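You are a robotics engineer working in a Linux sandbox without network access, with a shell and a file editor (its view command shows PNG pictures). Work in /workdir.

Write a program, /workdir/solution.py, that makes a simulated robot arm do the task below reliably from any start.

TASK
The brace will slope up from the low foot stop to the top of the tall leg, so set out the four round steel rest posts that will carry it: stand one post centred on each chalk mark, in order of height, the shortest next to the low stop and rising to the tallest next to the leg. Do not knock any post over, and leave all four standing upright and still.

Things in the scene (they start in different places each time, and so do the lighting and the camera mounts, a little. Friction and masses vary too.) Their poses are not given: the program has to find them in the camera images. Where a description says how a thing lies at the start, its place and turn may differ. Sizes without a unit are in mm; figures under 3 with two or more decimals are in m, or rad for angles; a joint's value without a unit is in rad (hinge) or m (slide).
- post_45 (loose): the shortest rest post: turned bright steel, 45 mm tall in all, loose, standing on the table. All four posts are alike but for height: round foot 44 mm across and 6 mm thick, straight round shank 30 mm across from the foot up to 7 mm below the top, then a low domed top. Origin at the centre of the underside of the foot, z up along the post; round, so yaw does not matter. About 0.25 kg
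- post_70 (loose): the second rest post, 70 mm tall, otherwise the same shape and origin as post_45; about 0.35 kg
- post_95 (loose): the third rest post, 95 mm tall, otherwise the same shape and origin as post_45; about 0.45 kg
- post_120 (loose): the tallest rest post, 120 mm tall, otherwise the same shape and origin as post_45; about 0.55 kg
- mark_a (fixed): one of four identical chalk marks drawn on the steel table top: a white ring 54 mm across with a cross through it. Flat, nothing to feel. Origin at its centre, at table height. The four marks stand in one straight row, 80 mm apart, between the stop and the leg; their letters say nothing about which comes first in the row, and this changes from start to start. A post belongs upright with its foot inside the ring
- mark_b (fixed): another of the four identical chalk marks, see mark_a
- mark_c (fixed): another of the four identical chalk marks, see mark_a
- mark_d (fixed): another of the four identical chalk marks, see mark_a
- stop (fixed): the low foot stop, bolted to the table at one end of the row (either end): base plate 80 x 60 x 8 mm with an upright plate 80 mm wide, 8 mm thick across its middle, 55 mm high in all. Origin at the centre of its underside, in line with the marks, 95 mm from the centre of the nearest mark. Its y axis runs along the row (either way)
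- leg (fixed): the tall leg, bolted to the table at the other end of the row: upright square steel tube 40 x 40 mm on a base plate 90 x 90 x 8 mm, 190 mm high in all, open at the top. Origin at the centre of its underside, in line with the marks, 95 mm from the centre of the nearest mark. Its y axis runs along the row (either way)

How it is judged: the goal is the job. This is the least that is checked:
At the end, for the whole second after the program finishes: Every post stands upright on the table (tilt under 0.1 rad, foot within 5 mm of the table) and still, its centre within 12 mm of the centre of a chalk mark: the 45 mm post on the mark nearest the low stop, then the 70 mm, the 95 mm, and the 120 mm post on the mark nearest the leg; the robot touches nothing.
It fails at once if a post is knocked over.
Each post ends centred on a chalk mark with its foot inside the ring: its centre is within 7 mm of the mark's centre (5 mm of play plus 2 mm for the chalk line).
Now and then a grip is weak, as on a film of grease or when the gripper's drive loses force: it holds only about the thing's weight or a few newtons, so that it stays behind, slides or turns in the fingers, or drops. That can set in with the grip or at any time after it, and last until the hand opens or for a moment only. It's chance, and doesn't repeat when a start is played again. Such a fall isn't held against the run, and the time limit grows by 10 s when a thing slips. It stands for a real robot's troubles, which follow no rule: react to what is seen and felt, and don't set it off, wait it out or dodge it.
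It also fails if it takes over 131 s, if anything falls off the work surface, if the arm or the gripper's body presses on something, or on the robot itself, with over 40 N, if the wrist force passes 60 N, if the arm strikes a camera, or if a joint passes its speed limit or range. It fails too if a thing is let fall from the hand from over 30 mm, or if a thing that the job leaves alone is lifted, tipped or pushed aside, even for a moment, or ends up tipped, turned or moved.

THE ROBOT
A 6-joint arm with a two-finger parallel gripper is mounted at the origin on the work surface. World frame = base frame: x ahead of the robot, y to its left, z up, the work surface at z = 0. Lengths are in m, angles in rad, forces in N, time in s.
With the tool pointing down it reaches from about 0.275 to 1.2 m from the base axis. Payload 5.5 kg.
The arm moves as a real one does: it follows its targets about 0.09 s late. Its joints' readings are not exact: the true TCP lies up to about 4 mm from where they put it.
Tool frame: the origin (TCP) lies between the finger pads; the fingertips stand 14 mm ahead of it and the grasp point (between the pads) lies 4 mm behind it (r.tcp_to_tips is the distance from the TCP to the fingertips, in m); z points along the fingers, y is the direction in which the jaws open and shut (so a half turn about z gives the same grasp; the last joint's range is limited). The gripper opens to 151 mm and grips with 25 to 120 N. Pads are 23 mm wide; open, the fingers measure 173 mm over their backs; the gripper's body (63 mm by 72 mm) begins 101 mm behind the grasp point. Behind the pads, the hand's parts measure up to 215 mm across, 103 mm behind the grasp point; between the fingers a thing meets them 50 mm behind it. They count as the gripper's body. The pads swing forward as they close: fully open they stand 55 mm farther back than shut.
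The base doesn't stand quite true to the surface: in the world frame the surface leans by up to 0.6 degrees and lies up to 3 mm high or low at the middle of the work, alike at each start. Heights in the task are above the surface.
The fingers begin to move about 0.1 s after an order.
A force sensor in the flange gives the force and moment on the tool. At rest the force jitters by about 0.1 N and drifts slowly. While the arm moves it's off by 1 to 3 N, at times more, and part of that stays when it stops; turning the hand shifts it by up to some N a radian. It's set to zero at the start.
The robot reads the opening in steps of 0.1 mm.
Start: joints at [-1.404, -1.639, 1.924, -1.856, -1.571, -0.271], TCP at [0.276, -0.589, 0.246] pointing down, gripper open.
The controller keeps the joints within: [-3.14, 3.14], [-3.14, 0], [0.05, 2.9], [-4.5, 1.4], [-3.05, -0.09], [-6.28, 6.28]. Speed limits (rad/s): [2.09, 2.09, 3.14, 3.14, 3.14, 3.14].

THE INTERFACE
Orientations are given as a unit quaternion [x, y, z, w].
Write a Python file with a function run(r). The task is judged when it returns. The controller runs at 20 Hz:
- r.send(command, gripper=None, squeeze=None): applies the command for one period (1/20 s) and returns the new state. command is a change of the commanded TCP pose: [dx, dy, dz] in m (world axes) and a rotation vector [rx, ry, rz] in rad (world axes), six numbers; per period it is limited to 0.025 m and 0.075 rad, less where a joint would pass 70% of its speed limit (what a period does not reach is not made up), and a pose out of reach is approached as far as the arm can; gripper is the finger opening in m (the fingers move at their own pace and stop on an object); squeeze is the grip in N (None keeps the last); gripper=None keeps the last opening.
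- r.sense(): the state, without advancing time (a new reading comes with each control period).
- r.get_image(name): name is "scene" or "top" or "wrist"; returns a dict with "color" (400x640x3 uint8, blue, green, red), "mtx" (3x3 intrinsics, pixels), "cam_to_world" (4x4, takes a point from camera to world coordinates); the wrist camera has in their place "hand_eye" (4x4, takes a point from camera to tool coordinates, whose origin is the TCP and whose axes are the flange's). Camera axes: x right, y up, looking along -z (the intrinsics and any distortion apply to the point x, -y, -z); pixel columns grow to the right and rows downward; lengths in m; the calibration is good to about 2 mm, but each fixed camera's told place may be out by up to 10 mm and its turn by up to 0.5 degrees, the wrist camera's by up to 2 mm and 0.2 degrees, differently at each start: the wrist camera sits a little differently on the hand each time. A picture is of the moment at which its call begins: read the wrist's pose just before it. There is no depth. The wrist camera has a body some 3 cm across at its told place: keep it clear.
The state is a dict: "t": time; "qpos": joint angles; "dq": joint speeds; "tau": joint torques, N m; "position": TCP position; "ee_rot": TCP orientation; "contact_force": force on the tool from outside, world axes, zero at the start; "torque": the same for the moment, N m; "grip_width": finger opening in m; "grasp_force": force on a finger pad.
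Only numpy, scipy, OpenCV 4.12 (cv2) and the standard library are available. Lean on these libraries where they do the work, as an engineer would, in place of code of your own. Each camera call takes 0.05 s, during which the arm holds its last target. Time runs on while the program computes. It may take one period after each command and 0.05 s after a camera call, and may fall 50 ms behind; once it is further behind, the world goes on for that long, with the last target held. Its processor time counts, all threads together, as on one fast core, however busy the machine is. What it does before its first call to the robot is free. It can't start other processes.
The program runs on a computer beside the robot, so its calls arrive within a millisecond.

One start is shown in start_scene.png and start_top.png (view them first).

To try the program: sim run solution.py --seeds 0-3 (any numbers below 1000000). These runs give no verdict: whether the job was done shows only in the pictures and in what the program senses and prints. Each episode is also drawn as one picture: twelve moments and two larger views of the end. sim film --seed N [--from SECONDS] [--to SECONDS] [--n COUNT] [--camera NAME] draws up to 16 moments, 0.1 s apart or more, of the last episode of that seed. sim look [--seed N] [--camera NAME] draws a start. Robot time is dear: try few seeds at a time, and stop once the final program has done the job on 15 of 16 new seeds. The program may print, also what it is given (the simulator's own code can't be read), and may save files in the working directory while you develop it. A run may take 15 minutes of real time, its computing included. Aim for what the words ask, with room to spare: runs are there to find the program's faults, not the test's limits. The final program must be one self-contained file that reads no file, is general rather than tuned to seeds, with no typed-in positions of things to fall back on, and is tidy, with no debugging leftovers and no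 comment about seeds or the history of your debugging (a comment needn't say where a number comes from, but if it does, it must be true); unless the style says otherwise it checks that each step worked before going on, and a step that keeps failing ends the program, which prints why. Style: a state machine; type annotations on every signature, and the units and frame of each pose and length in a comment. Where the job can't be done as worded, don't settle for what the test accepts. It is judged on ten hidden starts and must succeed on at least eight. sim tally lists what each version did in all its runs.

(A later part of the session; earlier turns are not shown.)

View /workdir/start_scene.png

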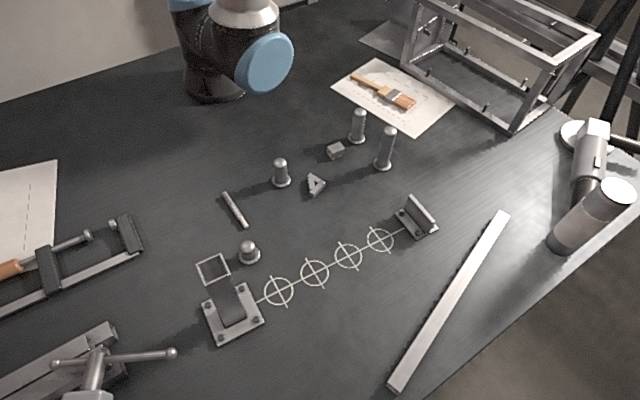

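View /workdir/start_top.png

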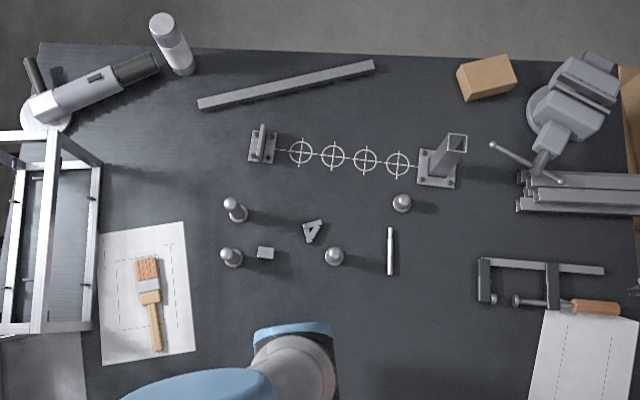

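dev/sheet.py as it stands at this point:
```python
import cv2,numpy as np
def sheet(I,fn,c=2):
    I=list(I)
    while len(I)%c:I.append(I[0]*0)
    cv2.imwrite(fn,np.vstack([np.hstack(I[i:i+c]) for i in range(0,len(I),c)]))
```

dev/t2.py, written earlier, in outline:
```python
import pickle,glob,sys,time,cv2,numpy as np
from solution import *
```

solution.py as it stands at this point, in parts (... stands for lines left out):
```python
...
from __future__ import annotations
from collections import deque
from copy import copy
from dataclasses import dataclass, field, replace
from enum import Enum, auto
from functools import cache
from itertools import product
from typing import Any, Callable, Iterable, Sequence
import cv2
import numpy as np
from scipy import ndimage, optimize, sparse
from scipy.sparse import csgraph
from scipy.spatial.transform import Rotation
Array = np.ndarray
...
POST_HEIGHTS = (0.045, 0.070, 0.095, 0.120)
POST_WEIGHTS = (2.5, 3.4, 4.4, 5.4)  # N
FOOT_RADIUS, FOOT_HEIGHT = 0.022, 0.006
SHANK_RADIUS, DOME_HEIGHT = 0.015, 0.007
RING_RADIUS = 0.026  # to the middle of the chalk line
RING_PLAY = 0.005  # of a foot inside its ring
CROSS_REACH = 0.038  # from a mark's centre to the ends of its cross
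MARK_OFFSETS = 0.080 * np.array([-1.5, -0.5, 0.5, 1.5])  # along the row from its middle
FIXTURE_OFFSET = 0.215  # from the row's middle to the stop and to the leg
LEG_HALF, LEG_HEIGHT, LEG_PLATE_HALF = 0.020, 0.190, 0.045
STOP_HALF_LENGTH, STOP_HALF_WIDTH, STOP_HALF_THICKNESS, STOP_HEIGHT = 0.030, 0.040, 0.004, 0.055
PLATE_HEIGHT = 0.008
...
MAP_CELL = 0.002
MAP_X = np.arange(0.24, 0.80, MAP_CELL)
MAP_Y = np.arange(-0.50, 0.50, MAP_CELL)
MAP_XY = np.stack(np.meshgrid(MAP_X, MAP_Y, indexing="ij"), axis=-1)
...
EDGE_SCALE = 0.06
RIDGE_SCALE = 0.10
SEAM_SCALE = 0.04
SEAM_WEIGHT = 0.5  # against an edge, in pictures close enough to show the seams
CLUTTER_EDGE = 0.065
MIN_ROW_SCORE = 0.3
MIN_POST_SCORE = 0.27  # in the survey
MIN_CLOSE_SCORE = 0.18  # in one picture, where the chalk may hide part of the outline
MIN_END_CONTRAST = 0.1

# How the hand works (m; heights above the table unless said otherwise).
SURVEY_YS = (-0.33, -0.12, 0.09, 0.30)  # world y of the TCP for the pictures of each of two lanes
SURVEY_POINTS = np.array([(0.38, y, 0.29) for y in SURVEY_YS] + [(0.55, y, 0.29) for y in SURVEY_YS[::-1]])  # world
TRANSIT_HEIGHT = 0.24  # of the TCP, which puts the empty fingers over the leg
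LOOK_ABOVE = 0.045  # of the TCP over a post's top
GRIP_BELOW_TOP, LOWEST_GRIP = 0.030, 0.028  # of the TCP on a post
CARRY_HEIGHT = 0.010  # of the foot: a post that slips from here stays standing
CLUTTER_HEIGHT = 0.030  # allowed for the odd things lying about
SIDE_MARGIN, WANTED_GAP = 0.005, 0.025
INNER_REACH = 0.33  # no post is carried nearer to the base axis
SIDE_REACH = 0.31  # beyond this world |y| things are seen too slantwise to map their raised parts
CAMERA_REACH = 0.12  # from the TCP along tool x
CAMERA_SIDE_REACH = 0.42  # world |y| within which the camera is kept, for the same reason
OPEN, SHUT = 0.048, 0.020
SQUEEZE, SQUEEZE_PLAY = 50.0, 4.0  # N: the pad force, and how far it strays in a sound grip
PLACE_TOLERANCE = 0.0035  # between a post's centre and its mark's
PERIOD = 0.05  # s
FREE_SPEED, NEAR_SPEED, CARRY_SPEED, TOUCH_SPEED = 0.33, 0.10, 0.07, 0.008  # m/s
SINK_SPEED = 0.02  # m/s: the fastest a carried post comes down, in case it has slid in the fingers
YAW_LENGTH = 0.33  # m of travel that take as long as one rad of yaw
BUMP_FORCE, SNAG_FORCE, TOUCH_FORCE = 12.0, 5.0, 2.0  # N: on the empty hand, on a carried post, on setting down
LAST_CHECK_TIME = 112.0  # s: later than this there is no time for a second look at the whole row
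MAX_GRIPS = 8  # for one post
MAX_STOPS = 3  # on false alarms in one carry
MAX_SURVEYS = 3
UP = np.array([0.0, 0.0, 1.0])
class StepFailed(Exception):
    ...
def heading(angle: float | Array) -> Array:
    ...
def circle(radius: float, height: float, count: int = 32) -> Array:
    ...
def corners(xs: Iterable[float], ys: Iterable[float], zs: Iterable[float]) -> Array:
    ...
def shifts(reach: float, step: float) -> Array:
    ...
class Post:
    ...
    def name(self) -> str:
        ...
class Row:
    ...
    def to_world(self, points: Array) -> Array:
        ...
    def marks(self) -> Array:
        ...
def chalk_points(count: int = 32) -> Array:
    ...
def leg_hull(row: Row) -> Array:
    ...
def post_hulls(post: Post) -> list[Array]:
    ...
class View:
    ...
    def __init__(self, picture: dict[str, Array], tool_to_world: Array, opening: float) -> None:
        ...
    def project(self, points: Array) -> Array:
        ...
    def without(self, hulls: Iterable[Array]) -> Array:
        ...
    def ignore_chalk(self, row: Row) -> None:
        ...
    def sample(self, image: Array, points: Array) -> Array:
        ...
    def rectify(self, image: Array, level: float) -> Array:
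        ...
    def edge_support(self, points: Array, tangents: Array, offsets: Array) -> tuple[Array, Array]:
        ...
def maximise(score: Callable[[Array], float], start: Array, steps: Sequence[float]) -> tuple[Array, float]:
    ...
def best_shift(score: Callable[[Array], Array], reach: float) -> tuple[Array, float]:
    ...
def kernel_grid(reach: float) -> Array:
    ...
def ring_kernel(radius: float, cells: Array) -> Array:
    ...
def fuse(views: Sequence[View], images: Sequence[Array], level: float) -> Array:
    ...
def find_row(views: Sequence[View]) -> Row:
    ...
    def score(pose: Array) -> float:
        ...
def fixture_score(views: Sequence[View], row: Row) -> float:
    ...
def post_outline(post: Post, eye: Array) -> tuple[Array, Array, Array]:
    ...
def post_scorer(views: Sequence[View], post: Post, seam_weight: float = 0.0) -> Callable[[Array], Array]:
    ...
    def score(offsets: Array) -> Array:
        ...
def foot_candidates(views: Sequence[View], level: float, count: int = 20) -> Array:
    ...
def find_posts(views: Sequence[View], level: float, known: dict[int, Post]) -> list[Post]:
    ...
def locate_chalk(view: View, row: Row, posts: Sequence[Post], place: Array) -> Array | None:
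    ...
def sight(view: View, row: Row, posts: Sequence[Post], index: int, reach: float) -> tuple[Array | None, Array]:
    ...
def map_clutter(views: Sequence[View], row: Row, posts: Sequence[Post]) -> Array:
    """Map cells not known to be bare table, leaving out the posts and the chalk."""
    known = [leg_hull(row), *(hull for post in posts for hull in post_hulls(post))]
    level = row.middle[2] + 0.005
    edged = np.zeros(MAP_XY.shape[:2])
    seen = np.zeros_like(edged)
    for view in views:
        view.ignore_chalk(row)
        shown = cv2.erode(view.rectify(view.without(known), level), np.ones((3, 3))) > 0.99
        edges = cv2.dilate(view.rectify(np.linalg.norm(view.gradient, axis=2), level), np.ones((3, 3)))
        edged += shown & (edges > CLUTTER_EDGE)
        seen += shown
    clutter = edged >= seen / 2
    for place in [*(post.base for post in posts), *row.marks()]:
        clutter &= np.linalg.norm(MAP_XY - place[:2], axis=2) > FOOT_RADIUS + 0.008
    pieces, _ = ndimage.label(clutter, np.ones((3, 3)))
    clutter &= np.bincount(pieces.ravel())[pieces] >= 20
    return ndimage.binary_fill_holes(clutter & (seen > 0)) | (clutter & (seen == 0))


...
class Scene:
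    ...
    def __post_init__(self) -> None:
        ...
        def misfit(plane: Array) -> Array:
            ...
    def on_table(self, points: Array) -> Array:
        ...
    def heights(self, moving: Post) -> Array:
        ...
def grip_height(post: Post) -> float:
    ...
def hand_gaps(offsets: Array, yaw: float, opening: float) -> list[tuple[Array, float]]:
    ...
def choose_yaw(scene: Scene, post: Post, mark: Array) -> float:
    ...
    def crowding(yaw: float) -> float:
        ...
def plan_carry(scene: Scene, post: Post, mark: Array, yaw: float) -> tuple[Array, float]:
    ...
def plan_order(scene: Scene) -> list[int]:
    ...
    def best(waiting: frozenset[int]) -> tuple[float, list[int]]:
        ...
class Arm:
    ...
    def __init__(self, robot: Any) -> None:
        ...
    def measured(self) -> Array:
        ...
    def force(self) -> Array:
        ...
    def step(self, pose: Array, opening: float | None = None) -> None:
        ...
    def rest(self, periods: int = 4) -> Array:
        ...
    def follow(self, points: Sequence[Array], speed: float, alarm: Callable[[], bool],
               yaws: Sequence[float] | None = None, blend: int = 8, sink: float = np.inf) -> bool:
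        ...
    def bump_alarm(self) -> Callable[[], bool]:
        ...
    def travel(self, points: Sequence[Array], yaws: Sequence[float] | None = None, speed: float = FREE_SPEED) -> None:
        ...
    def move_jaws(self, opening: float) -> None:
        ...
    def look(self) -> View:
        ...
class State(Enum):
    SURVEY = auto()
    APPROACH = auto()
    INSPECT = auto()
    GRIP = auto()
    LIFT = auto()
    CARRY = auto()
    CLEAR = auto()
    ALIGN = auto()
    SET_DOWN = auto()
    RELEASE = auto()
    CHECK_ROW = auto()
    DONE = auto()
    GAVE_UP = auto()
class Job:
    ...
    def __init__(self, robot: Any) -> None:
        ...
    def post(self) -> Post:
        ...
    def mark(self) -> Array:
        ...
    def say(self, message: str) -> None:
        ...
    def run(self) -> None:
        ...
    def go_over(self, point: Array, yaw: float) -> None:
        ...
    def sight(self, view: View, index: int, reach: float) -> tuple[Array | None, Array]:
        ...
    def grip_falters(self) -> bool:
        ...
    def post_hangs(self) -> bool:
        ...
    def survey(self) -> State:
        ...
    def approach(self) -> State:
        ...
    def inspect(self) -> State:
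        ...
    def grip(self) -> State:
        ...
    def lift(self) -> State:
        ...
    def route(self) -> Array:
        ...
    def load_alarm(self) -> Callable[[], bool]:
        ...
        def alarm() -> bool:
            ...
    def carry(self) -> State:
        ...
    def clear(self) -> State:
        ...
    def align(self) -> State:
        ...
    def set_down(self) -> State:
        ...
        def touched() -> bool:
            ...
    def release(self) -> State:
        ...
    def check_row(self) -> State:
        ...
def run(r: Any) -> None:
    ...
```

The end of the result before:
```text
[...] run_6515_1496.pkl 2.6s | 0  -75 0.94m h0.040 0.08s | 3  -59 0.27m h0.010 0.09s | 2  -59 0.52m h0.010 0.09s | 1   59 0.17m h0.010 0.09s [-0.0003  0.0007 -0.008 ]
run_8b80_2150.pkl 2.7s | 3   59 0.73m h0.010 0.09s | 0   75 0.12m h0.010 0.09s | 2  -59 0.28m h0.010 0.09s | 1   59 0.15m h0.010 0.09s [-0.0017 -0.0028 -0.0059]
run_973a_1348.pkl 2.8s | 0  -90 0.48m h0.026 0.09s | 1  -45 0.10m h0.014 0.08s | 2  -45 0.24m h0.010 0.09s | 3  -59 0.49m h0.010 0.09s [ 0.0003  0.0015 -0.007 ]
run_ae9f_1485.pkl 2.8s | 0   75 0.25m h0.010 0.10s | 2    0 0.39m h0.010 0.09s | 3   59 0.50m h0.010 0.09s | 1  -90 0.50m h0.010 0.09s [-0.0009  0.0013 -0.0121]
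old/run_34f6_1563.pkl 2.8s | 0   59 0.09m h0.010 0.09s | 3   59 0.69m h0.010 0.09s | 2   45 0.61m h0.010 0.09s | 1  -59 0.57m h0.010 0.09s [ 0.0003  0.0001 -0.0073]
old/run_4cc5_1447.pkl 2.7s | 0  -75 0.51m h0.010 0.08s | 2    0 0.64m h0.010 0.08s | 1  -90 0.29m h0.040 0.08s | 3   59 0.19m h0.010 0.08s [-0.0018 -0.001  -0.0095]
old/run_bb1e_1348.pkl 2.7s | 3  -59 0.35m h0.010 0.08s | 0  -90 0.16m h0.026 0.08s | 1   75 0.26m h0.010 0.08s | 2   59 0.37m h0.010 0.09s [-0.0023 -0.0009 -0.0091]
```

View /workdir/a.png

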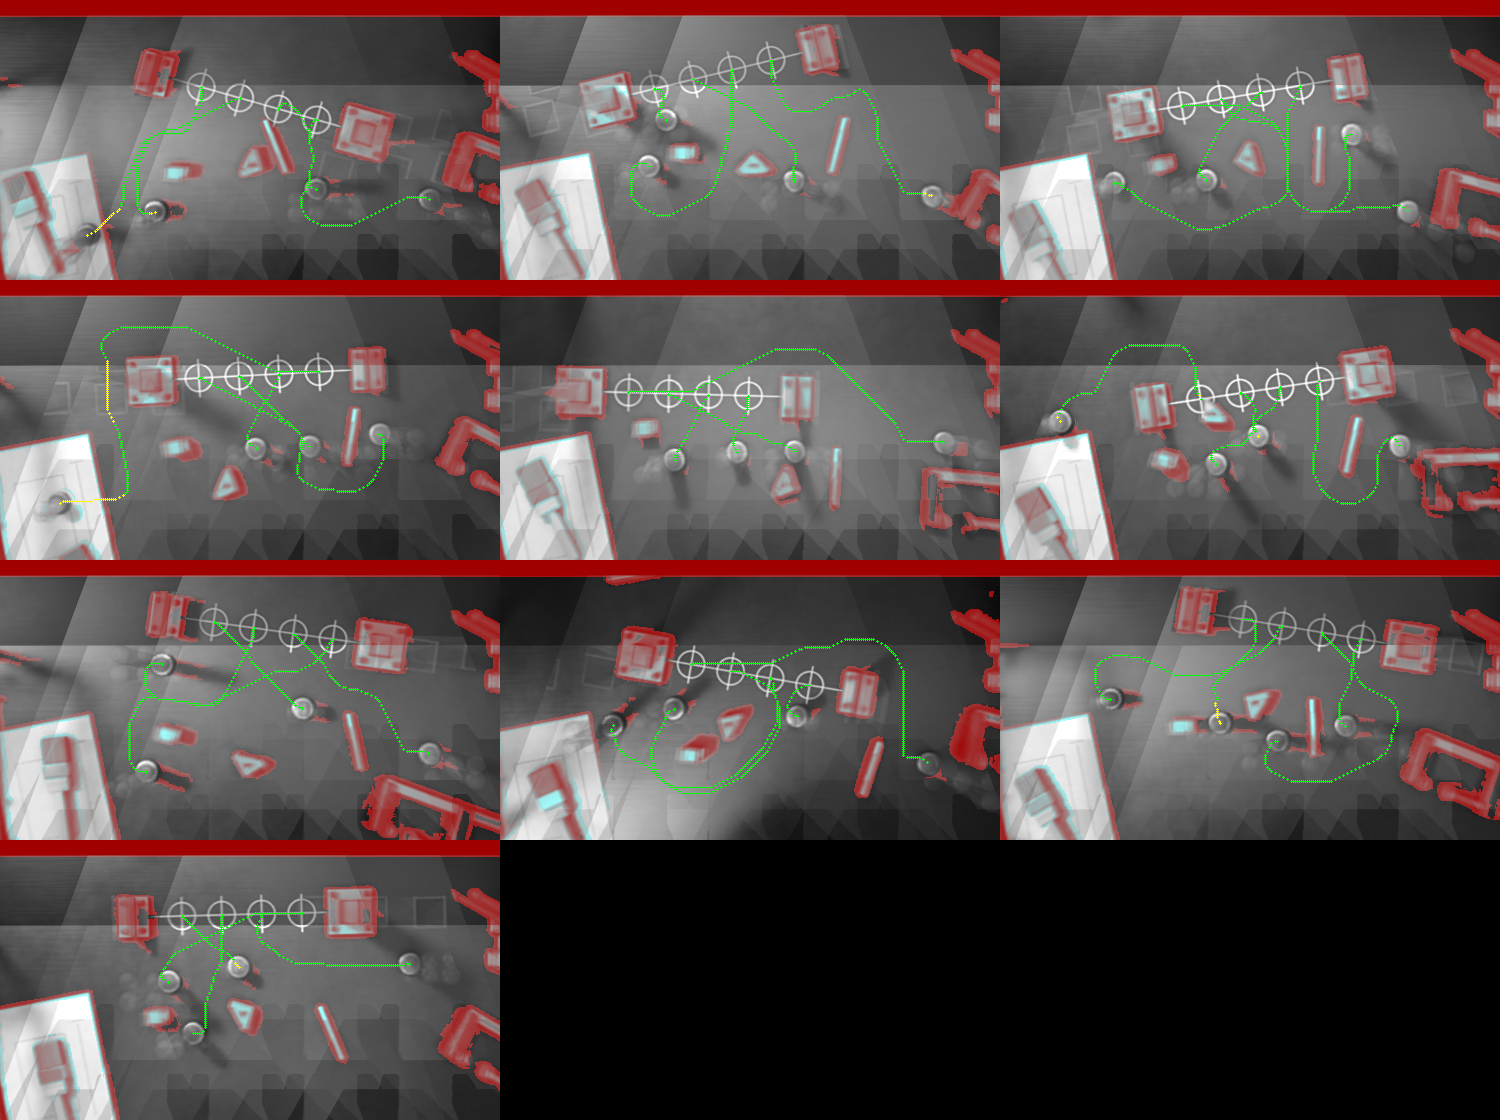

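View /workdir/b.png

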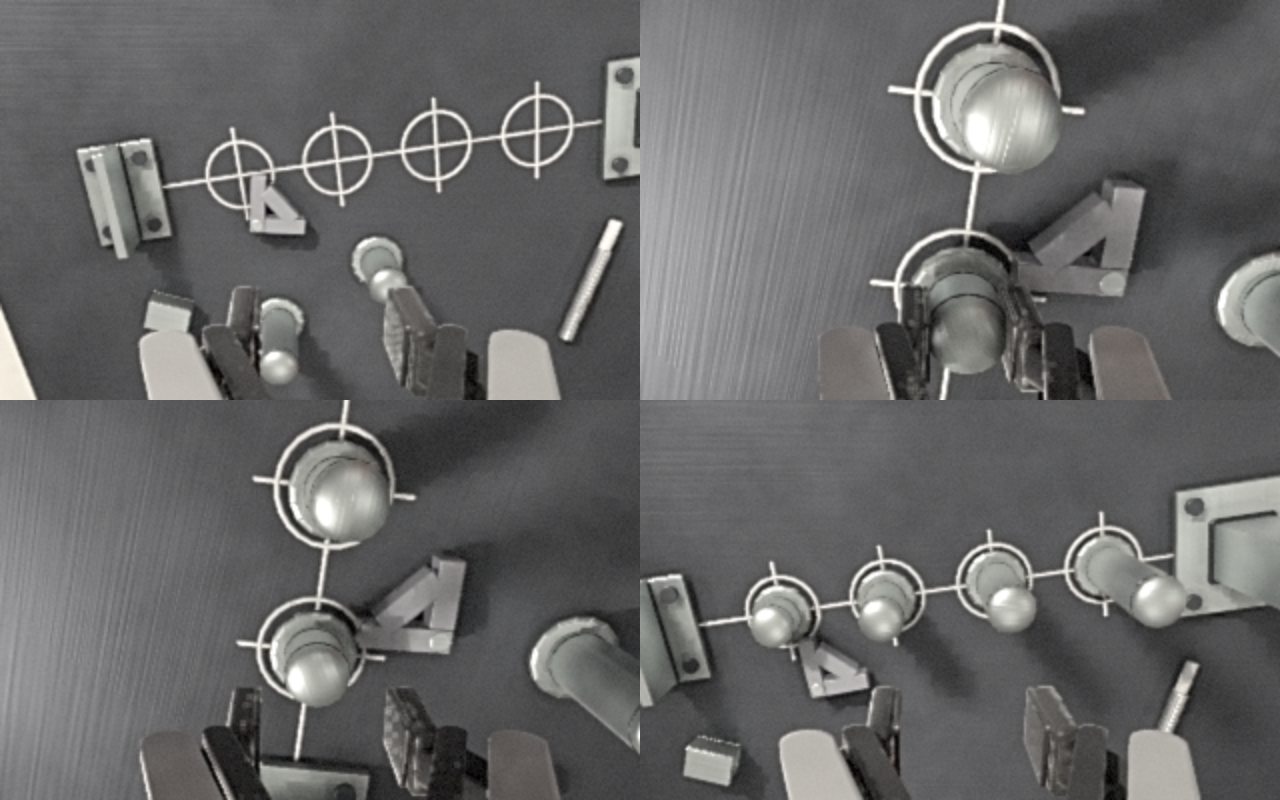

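```bash
cd /workdir; for s in $(seq 100 159); do sim look --seed $s --camera top; done | awk '{print $2}' > looks.txt; python3 - <<'E'
import cv2,sys
sys.path.insert(0,'dev');from sheet import *
I=[]
for i,f in enumerate(open('looks.txt').read().split()):
    im=cv2.imread(f)[110:300,140:510].copy();cv2.putText(im,str(100+i),(3,14),0,.5,(0,255,255));I.append(im)
sheet(I[:30],'a.png',5);sheet(I[30:],'b.png',5)
E
```

View /workdir/a.png

View /workdir/b.png

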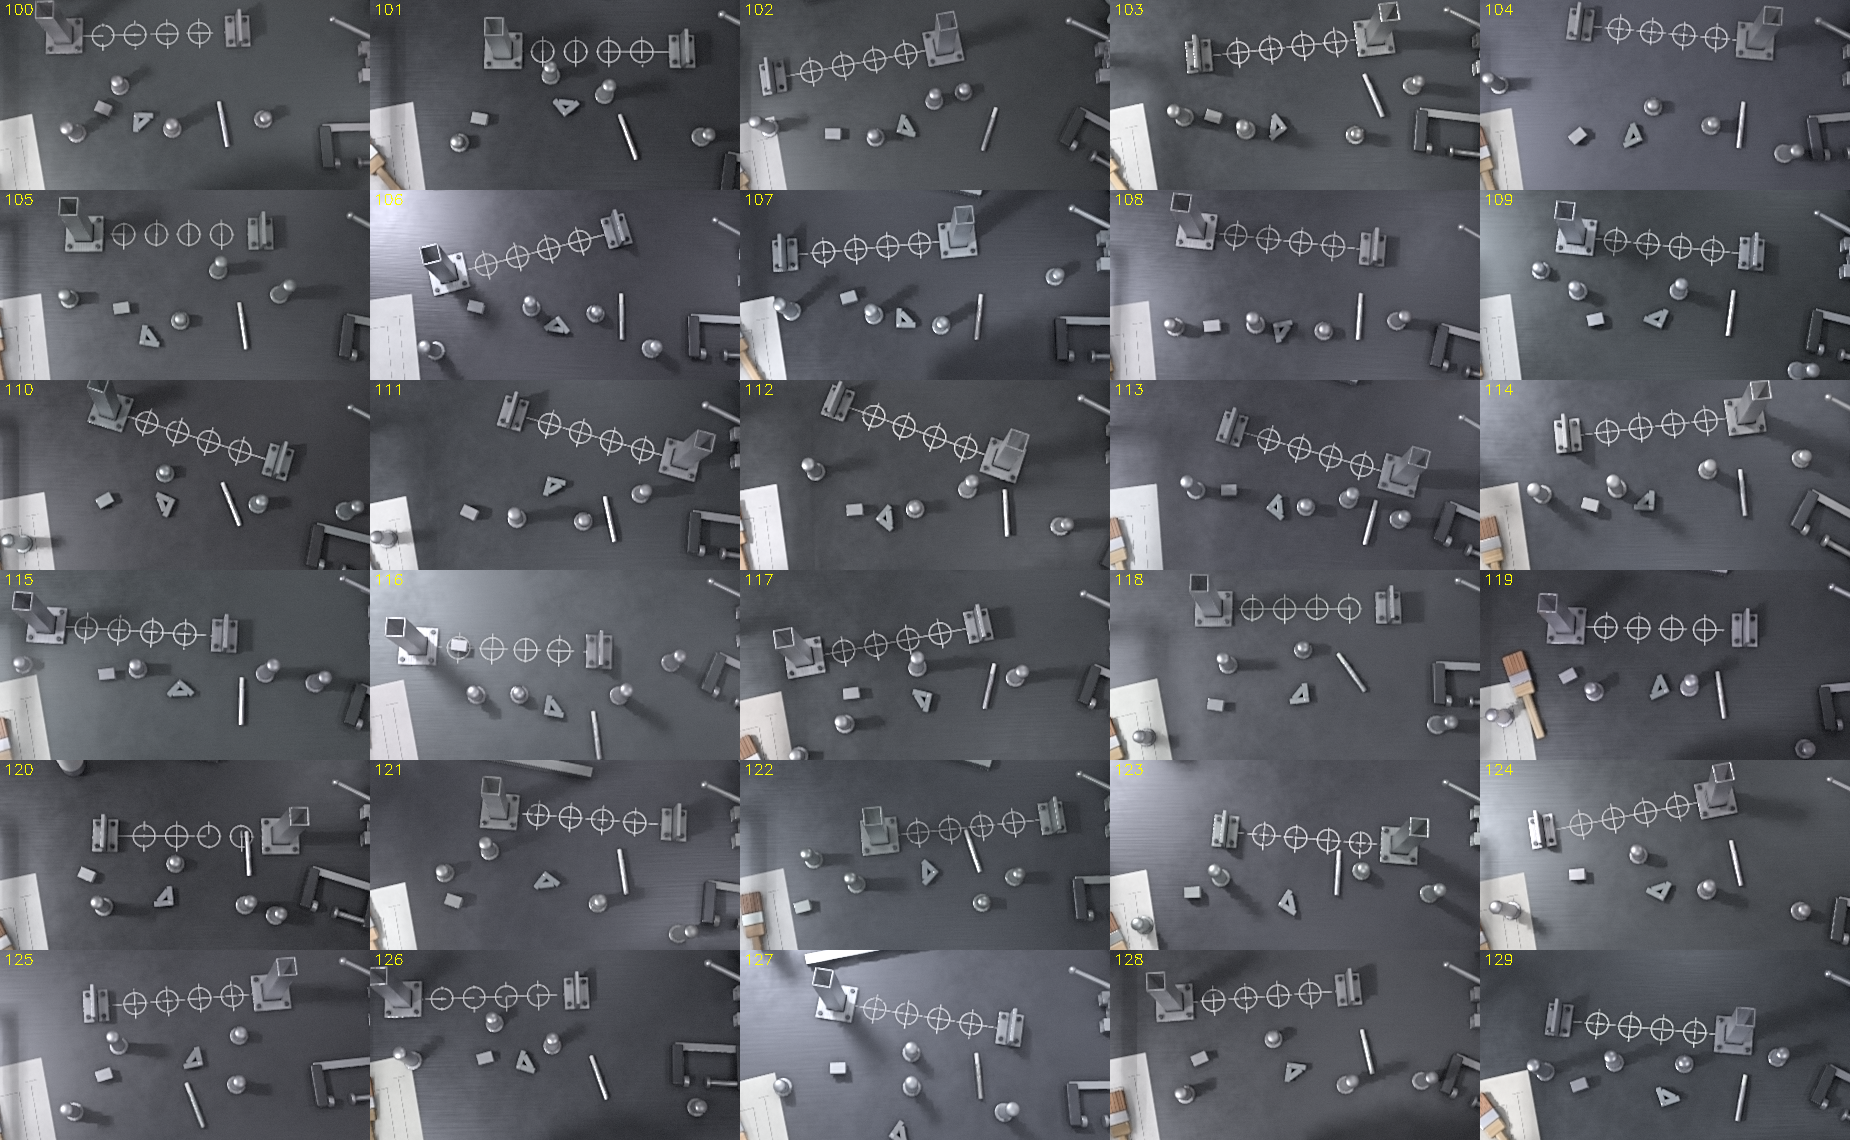

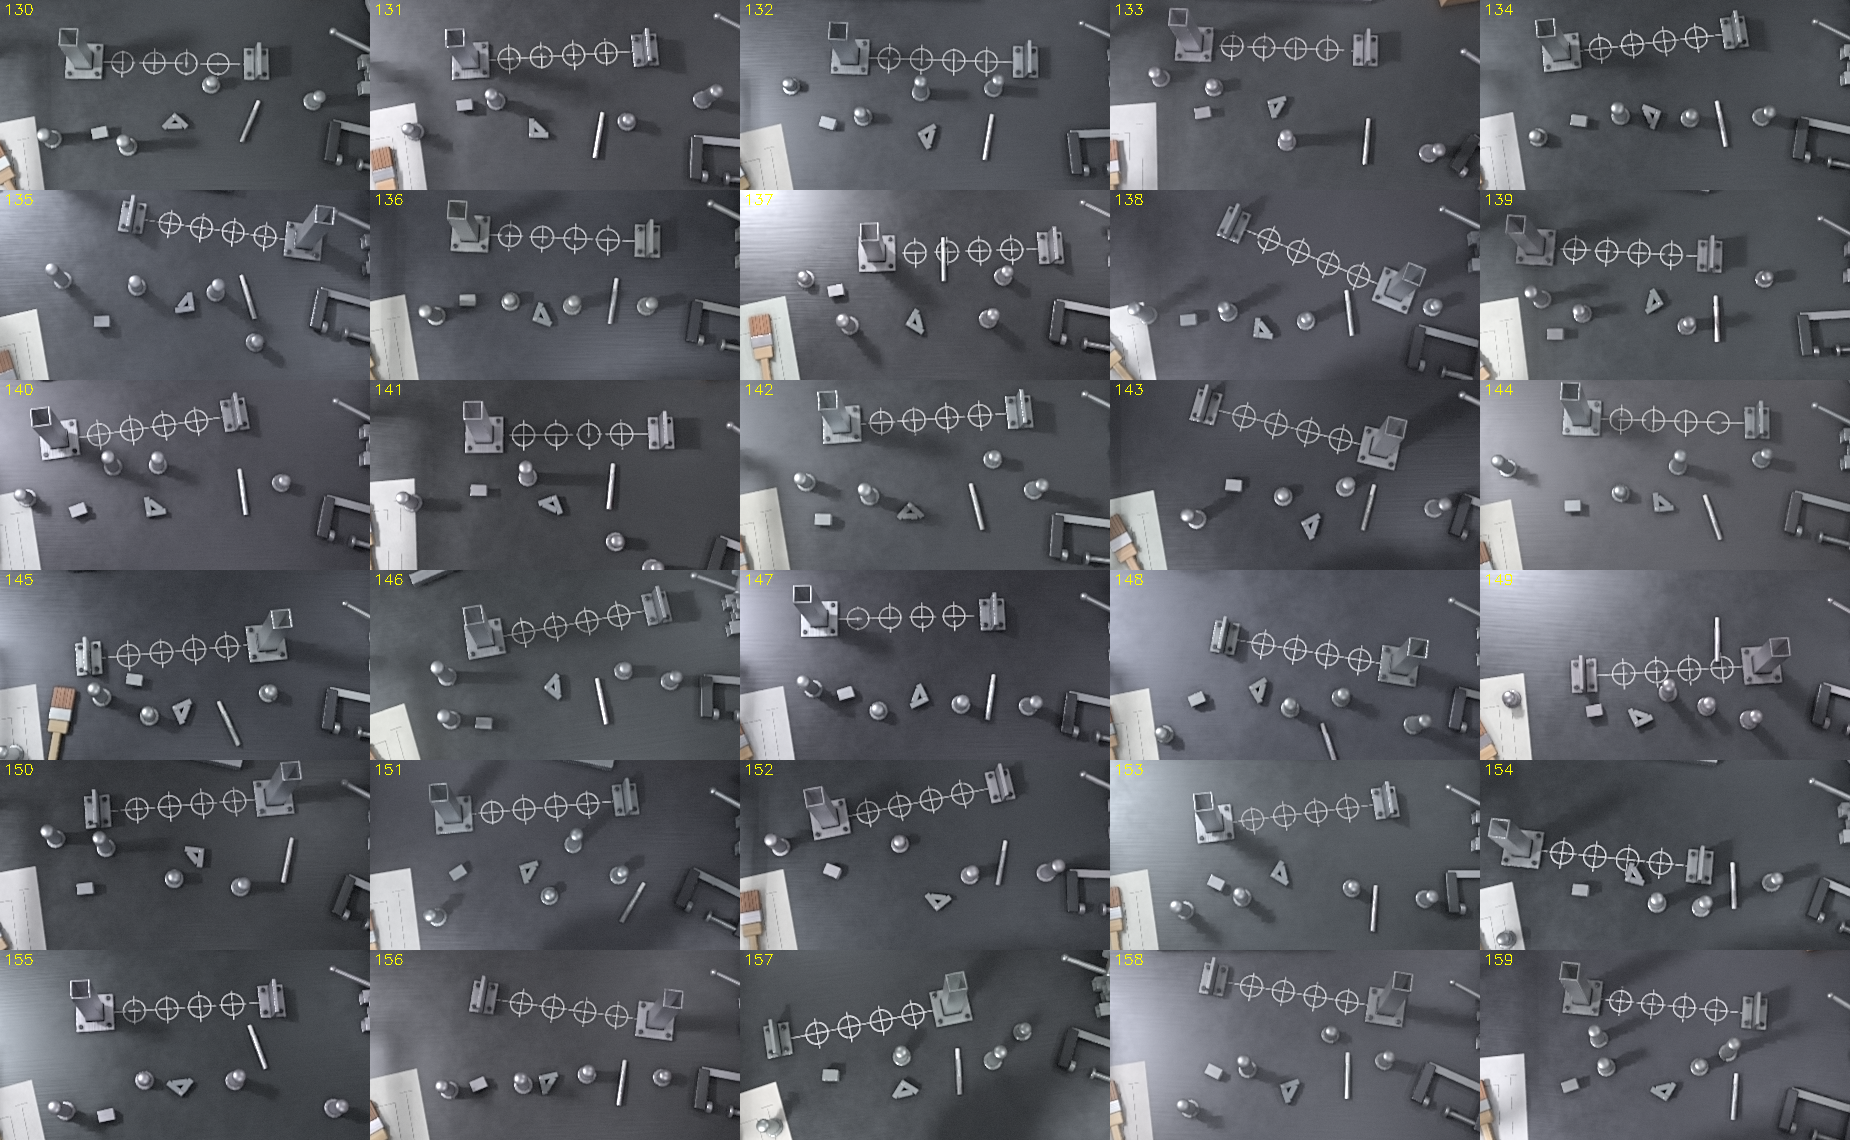

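```bash
cd /workdir; sed -i 's/(0.38, y, 0.29)/(0.36, y, 0.29)/' dev/part1.py; cat dev/part1.py dev/part2.py > solution.py; mv data/run* data/old/
(cat solution.py; cat <<'E'

def run(r):
    j=Job(r)
    for p in SURVEY_POINTS:
        j.arm.step(j.arm.target,OPEN);j.go_over(p,0.);j.arm.look()
E
cat dev/wrap.py) > dev/svy.py
for s in 116 120 137 154 149 122 141 145; do sim run dev/svy.py --seeds $s > o$s.txt; k=$(grep -o "log .*" o$s.txt | cut -c5-); mv data/run_$k.pkl data/edge_$s.pkl; grep ran o$s.txt; rm o$s.txt; done
sed -i 's/    for place in \[\*(post.base for post in posts), \*row.marks()\]:/    for post in posts:/; s/MAP_XY - place\[:2\], axis=2) > FOOT/MAP_XY - post.base[:2], axis=2) > FOOT/' dev/part1.py;  cat dev/part1.py dev/part2.py > solution.py
cat > dev/t8.py <<'E'
from t2 import *
np.set_printoptions(precision=2,suppress=True,linewidth=200)
out=[]
for f in sys.argv[1:]:
    V=[mk(d) for d in pickle.load(open(f,'rb'))['imgs'][:8]]
    row=find_row(V);posts=find_posts(V,row.middle[2],{});cl=map_clutter(V,row,posts)
    known=[leg_hull(row),*(h for p in posts for h in post_hulls(p))]
    ch=row.to_world(chalk_points(64)).reshape(4,-1,3)
    seen=np.array([v.sample(v.without(known),ch)>.99 for v in V]);rg=np.array([v.sample(v.ridge,ch) for v in V])
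    vis=(seen*rg).sum(0)/np.maximum(seen.sum(0),1)
    inside=np.linalg.norm(ch-row.marks()[:,None],axis=2)<.028
    d=[np.linalg.norm(MAP_XY[cl]-m[:2],axis=1).min()*1e3 for m in row.marks()]
    print(f[-13:],np.array(d).round(),((vis<.5)&inside).sum(1),((vis<.3)&inside).sum(1),np.where(inside,vis,1).min(1))
    o=cv2.cvtColor(np.clip(np.exp(fuse(V,[v.brightness for v in V],0)*1.1)-20,0,255).astype(np.uint8),8);o[cl,2]=200
    if 'edge' in f:
        c=((row.middle[:2]-MAP_XY[0,0])/MAP_CELL).astype(int);out.append(cv2.resize(o[c[0]-45:c[0]+45,c[1]-110:c[1]+110][::-1,::-1],None,fx=4,fy=4))
sheet(out,'b.png',2)
E
python3 dev/t8.py data/edge* data/old/run*; python3 dev/t2.py data/edge*
```

View /workdir/a.png

View /workdir/b.png

```text
seed 116: ran (11.9 s)
seed 120: ran (11.9 s)
seed 137: ran (11.9 s)
seed 154: ran (11.9 s)
seed 149: ran (11.9 s)
seed 122: ran (11.9 s)
seed 141: ran (11.9 s)
seed 145: ran (11.9 s)
/edge_116.pkl [ 60. 107.  38.   9.] [ 1  0  0 34] [ 0  0  0 21] [ 0.5   0.6   0.53 -0.6 ]
/edge_120.pkl [35. 51. 70.  5.] [17  0  0 13] [3 0 0 5] [0.14 0.52 0.78 0.1 ]
/edge_122.pkl [59. 31. 29. 34.] [0 0 0 0] [0 0 0 0] [0.69 0.76 0.65 0.56]
/edge_137.pkl [58. 83.  7. 38.] [0 0 8 0] [0 0 7 0] [ 0.83  0.79 -0.49  0.69]
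/edge_141.pkl [57. 86. 91. 29.] [0 0 0 0] [0 0 0 0] [0.78 0.87 0.71 0.59]
/edge_145.pkl [ 42.  67. 119.  43.] [0 0 0 0] [0 0 0 0] [0.52 0.68 0.65 0.82]
/edge_149.pkl [54. 72. 55.  8.] [0 0 0 3] [0 0 0 2] [ 0.68  0.8   0.78 -0.09]
/edge_154.pkl [33.  7. 55. 32.] [ 0 11  0  0] [0 8 0 0] [0.67 0.01 0.57 0.52]
0593_1870.pkl [50. 61. 29. 43.] [8 0 0 0] [1 0 0 0] [0.26 0.6  0.79 0.76]
2fc4_1395.pkl [ 60. 107.  75.  37.] [0 0 0 7] [0 0 0 3] [0.57 0.65 0.58 0.13]
34f6_1563.pkl [49. 64. 72. 37.] [0 0 0 0] [0 0 0 0] [0.72 0.66 0.71 0.67]
3893_1853.pkl [42. 69. 55. 31.] [0 0 0 0] [0 0 0 0] [0.8  0.79 0.74 0.5 ]
4cc5_1447.pkl [ 31.  99. 112.  43.] [0 0 0 0] [0 0 0 0] [0.62 0.67 0.57 0.64]
5547_1829.pkl [60. 97. 96. 40.] [0 0 0 0] [0 0 0 0] [0.63 0.63 0.63 0.57]
6515_1496.pkl [ 60. 140. 119.  39.] [0 0 0 1] [0 0 0 0] [0.73 0.75 0.67 0.47]
8b80_2150.pkl [ 61. 112.  56.  44.] [0 0 0 0] [0 0 0 0] [0.65 0.72 0.62 0.51]
973a_1348.pkl [ 8. 46. 92. 46.] [9 0 0 0] [5 0 0 0] [-0.    0.76  0.79  0.78]
ae9f_1485.pkl [ 41. 103. 114.  43.] [2 0 0 0] [0 0 0 0] [0.39 0.67 0.66 0.69]
b1ce_1492.pkl [ 36. 106. 123.  43.] [10  0  0  0] [0 0 0 0] [0.38 0.56 0.59 0.81]
b1ce_2127.pkl [ 36. 106. 123.  43.] [10  0  0  0] [0 0 0 0] [0.38 0.56 0.59 0.81]
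bb1e_1348.pkl [ 49. 117. 102.  44.] [0 0 0 0] [0 0 0 0] [0.56 0.71 0.71 0.78]
  cls [[0.42, 0.25, 0.22, 0.23], [0.32, 0.5, 0.32, 0.33], [0.31, 0.34, 0.44, 0.29], [0.34, 0.35, 0.33, 0.46]] other 0.23 ends 0.51 0.07
edge_116.pkl 2.9s | 3  -59 0.53m h0.040 0.09s | 0   59 0.16m h0.010 0.09s | 1  -90 0.18m h0.010 0.09s | 2  -59 0.52m h0.010 0.09s [-0.0024 -0.0023 -0.0065]
  cls [[0.47, 0.26, 0.22, 0.23], [0.27, 0.46, 0.25, 0.22], [0.37, 0.34, 0.51, 0.35], [0.35, 0.35, 0.35, 0.49]] other 0.21 ends 0.54 0.07
edge_120.pkl 2.7s | 0  -90 0.11m h0.010 0.08s | 1   45 0.52m h0.014 0.08s | 3  -59 0.65m h0.040 0.08s | 2  -59 0.20m h0.010 0.08s [-0.0013 -0.0024 -0.0058]
  cls [[0.48, 0.29, 0.26, 0.28], [0.37, 0.52, 0.36, 0.32], [0.28, 0.3, 0.39, 0.25], [0.36, 0.38, 0.37, 0.45]] other 0.17 ends 0.54 0.05
edge_122.pkl 2.5s | 0  -90 0.45m h0.010 0.08s | 2    0 0.50m h0.010 0.08s | 1  -59 0.16m h0.014 0.08s | 3  -59 0.64m h0.010 0.08s [-0.0014 -0.0029 -0.0047]
  cls [[0.49, 0.3, 0.26, 0.27], [0.37, 0.51, 0.31, 0.28], [0.38, 0.37, 0.54, 0.34], [0.35, 0.37, 0.39, 0.56]] other 0.23 ends 0.55 0.07
edge_137.pkl 2.6s | 3  -59 0.46m h0.010 0.08s | 2  -59 0.27m h0.040 0.08s | 1   59 0.09m h0.010 0.08s | 0  -90 0.73m h0.026 0.08s [-0.0006 -0.0013 -0.0105]
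  cls [[0.52, 0.29, 0.3, 0.29], [0.35, 0.53, 0.33, 0.3], [0.29, 0.31, 0.42, 0.27], [0.35, 0.34, 0.36, 0.52]] other 0.18 ends 0.51 0.14
edge_141.pkl 2.7s | 0  -90 0.36m h0.010 0.08s | 1  -90 0.46m h0.010 0.08s | 2  -45 0.71m h0.040 0.08s | 3  -59 0.14m h0.010 0.09s [ 0.0007 -0.0006 -0.0084]
  cls [[0.52, 0.29, 0.27, 0.27], [0.33, 0.56, 0.27, 0.26], [0.22, 0.24, 0.4, 0.21], [0.37, 0.39, 0.42, 0.52]] other 0.22 ends 0.54 0.09
edge_145.pkl 2.7s | 0  -90 0.38m h0.026 0.08s | 1   75 0.19m h0.014 0.08s | 3  -59 0.47m h0.010 0.08s | 2  -45 0.56m h0.040 0.08s [ 0.0006  0.0011 -0.0086]
  cls [[0.39, 0.26, 0.27, 0.23], [0.3, 0.51, 0.29, 0.29], [0.36, 0.39, 0.54, 0.33], [0.32, 0.35, 0.35, 0.47]] other 0.23 ends 0.52 0.08
edge_149.pkl 2.7s | 0  -75 0.51m h0.040 0.08s | 3  -59 0.28m h0.040 0.08s | 1   59 0.19m h0.010 0.08s | 2  -45 0.20m h0.010 0.08s [ 0.0006 -0.0009 -0.0119]
  cls [[0.37, 0.21, 0.18, 0.16], [0.35, 0.54, 0.36, 0.35], [0.37, 0.36, 0.52, 0.33], [0.33, 0.37, 0.38, 0.53]] other 0.23 ends 0.55 0.07
edge_154.pkl 2.7s | 0  -75 0.63m h0.040 0.08s | 1  -59 0.59m h0.040 0.09s | 2   45 0.46m h0.010 0.09s | 3   59 0.55m h0.010 0.09s [-0.0016  0.0068 -0.0092]
```

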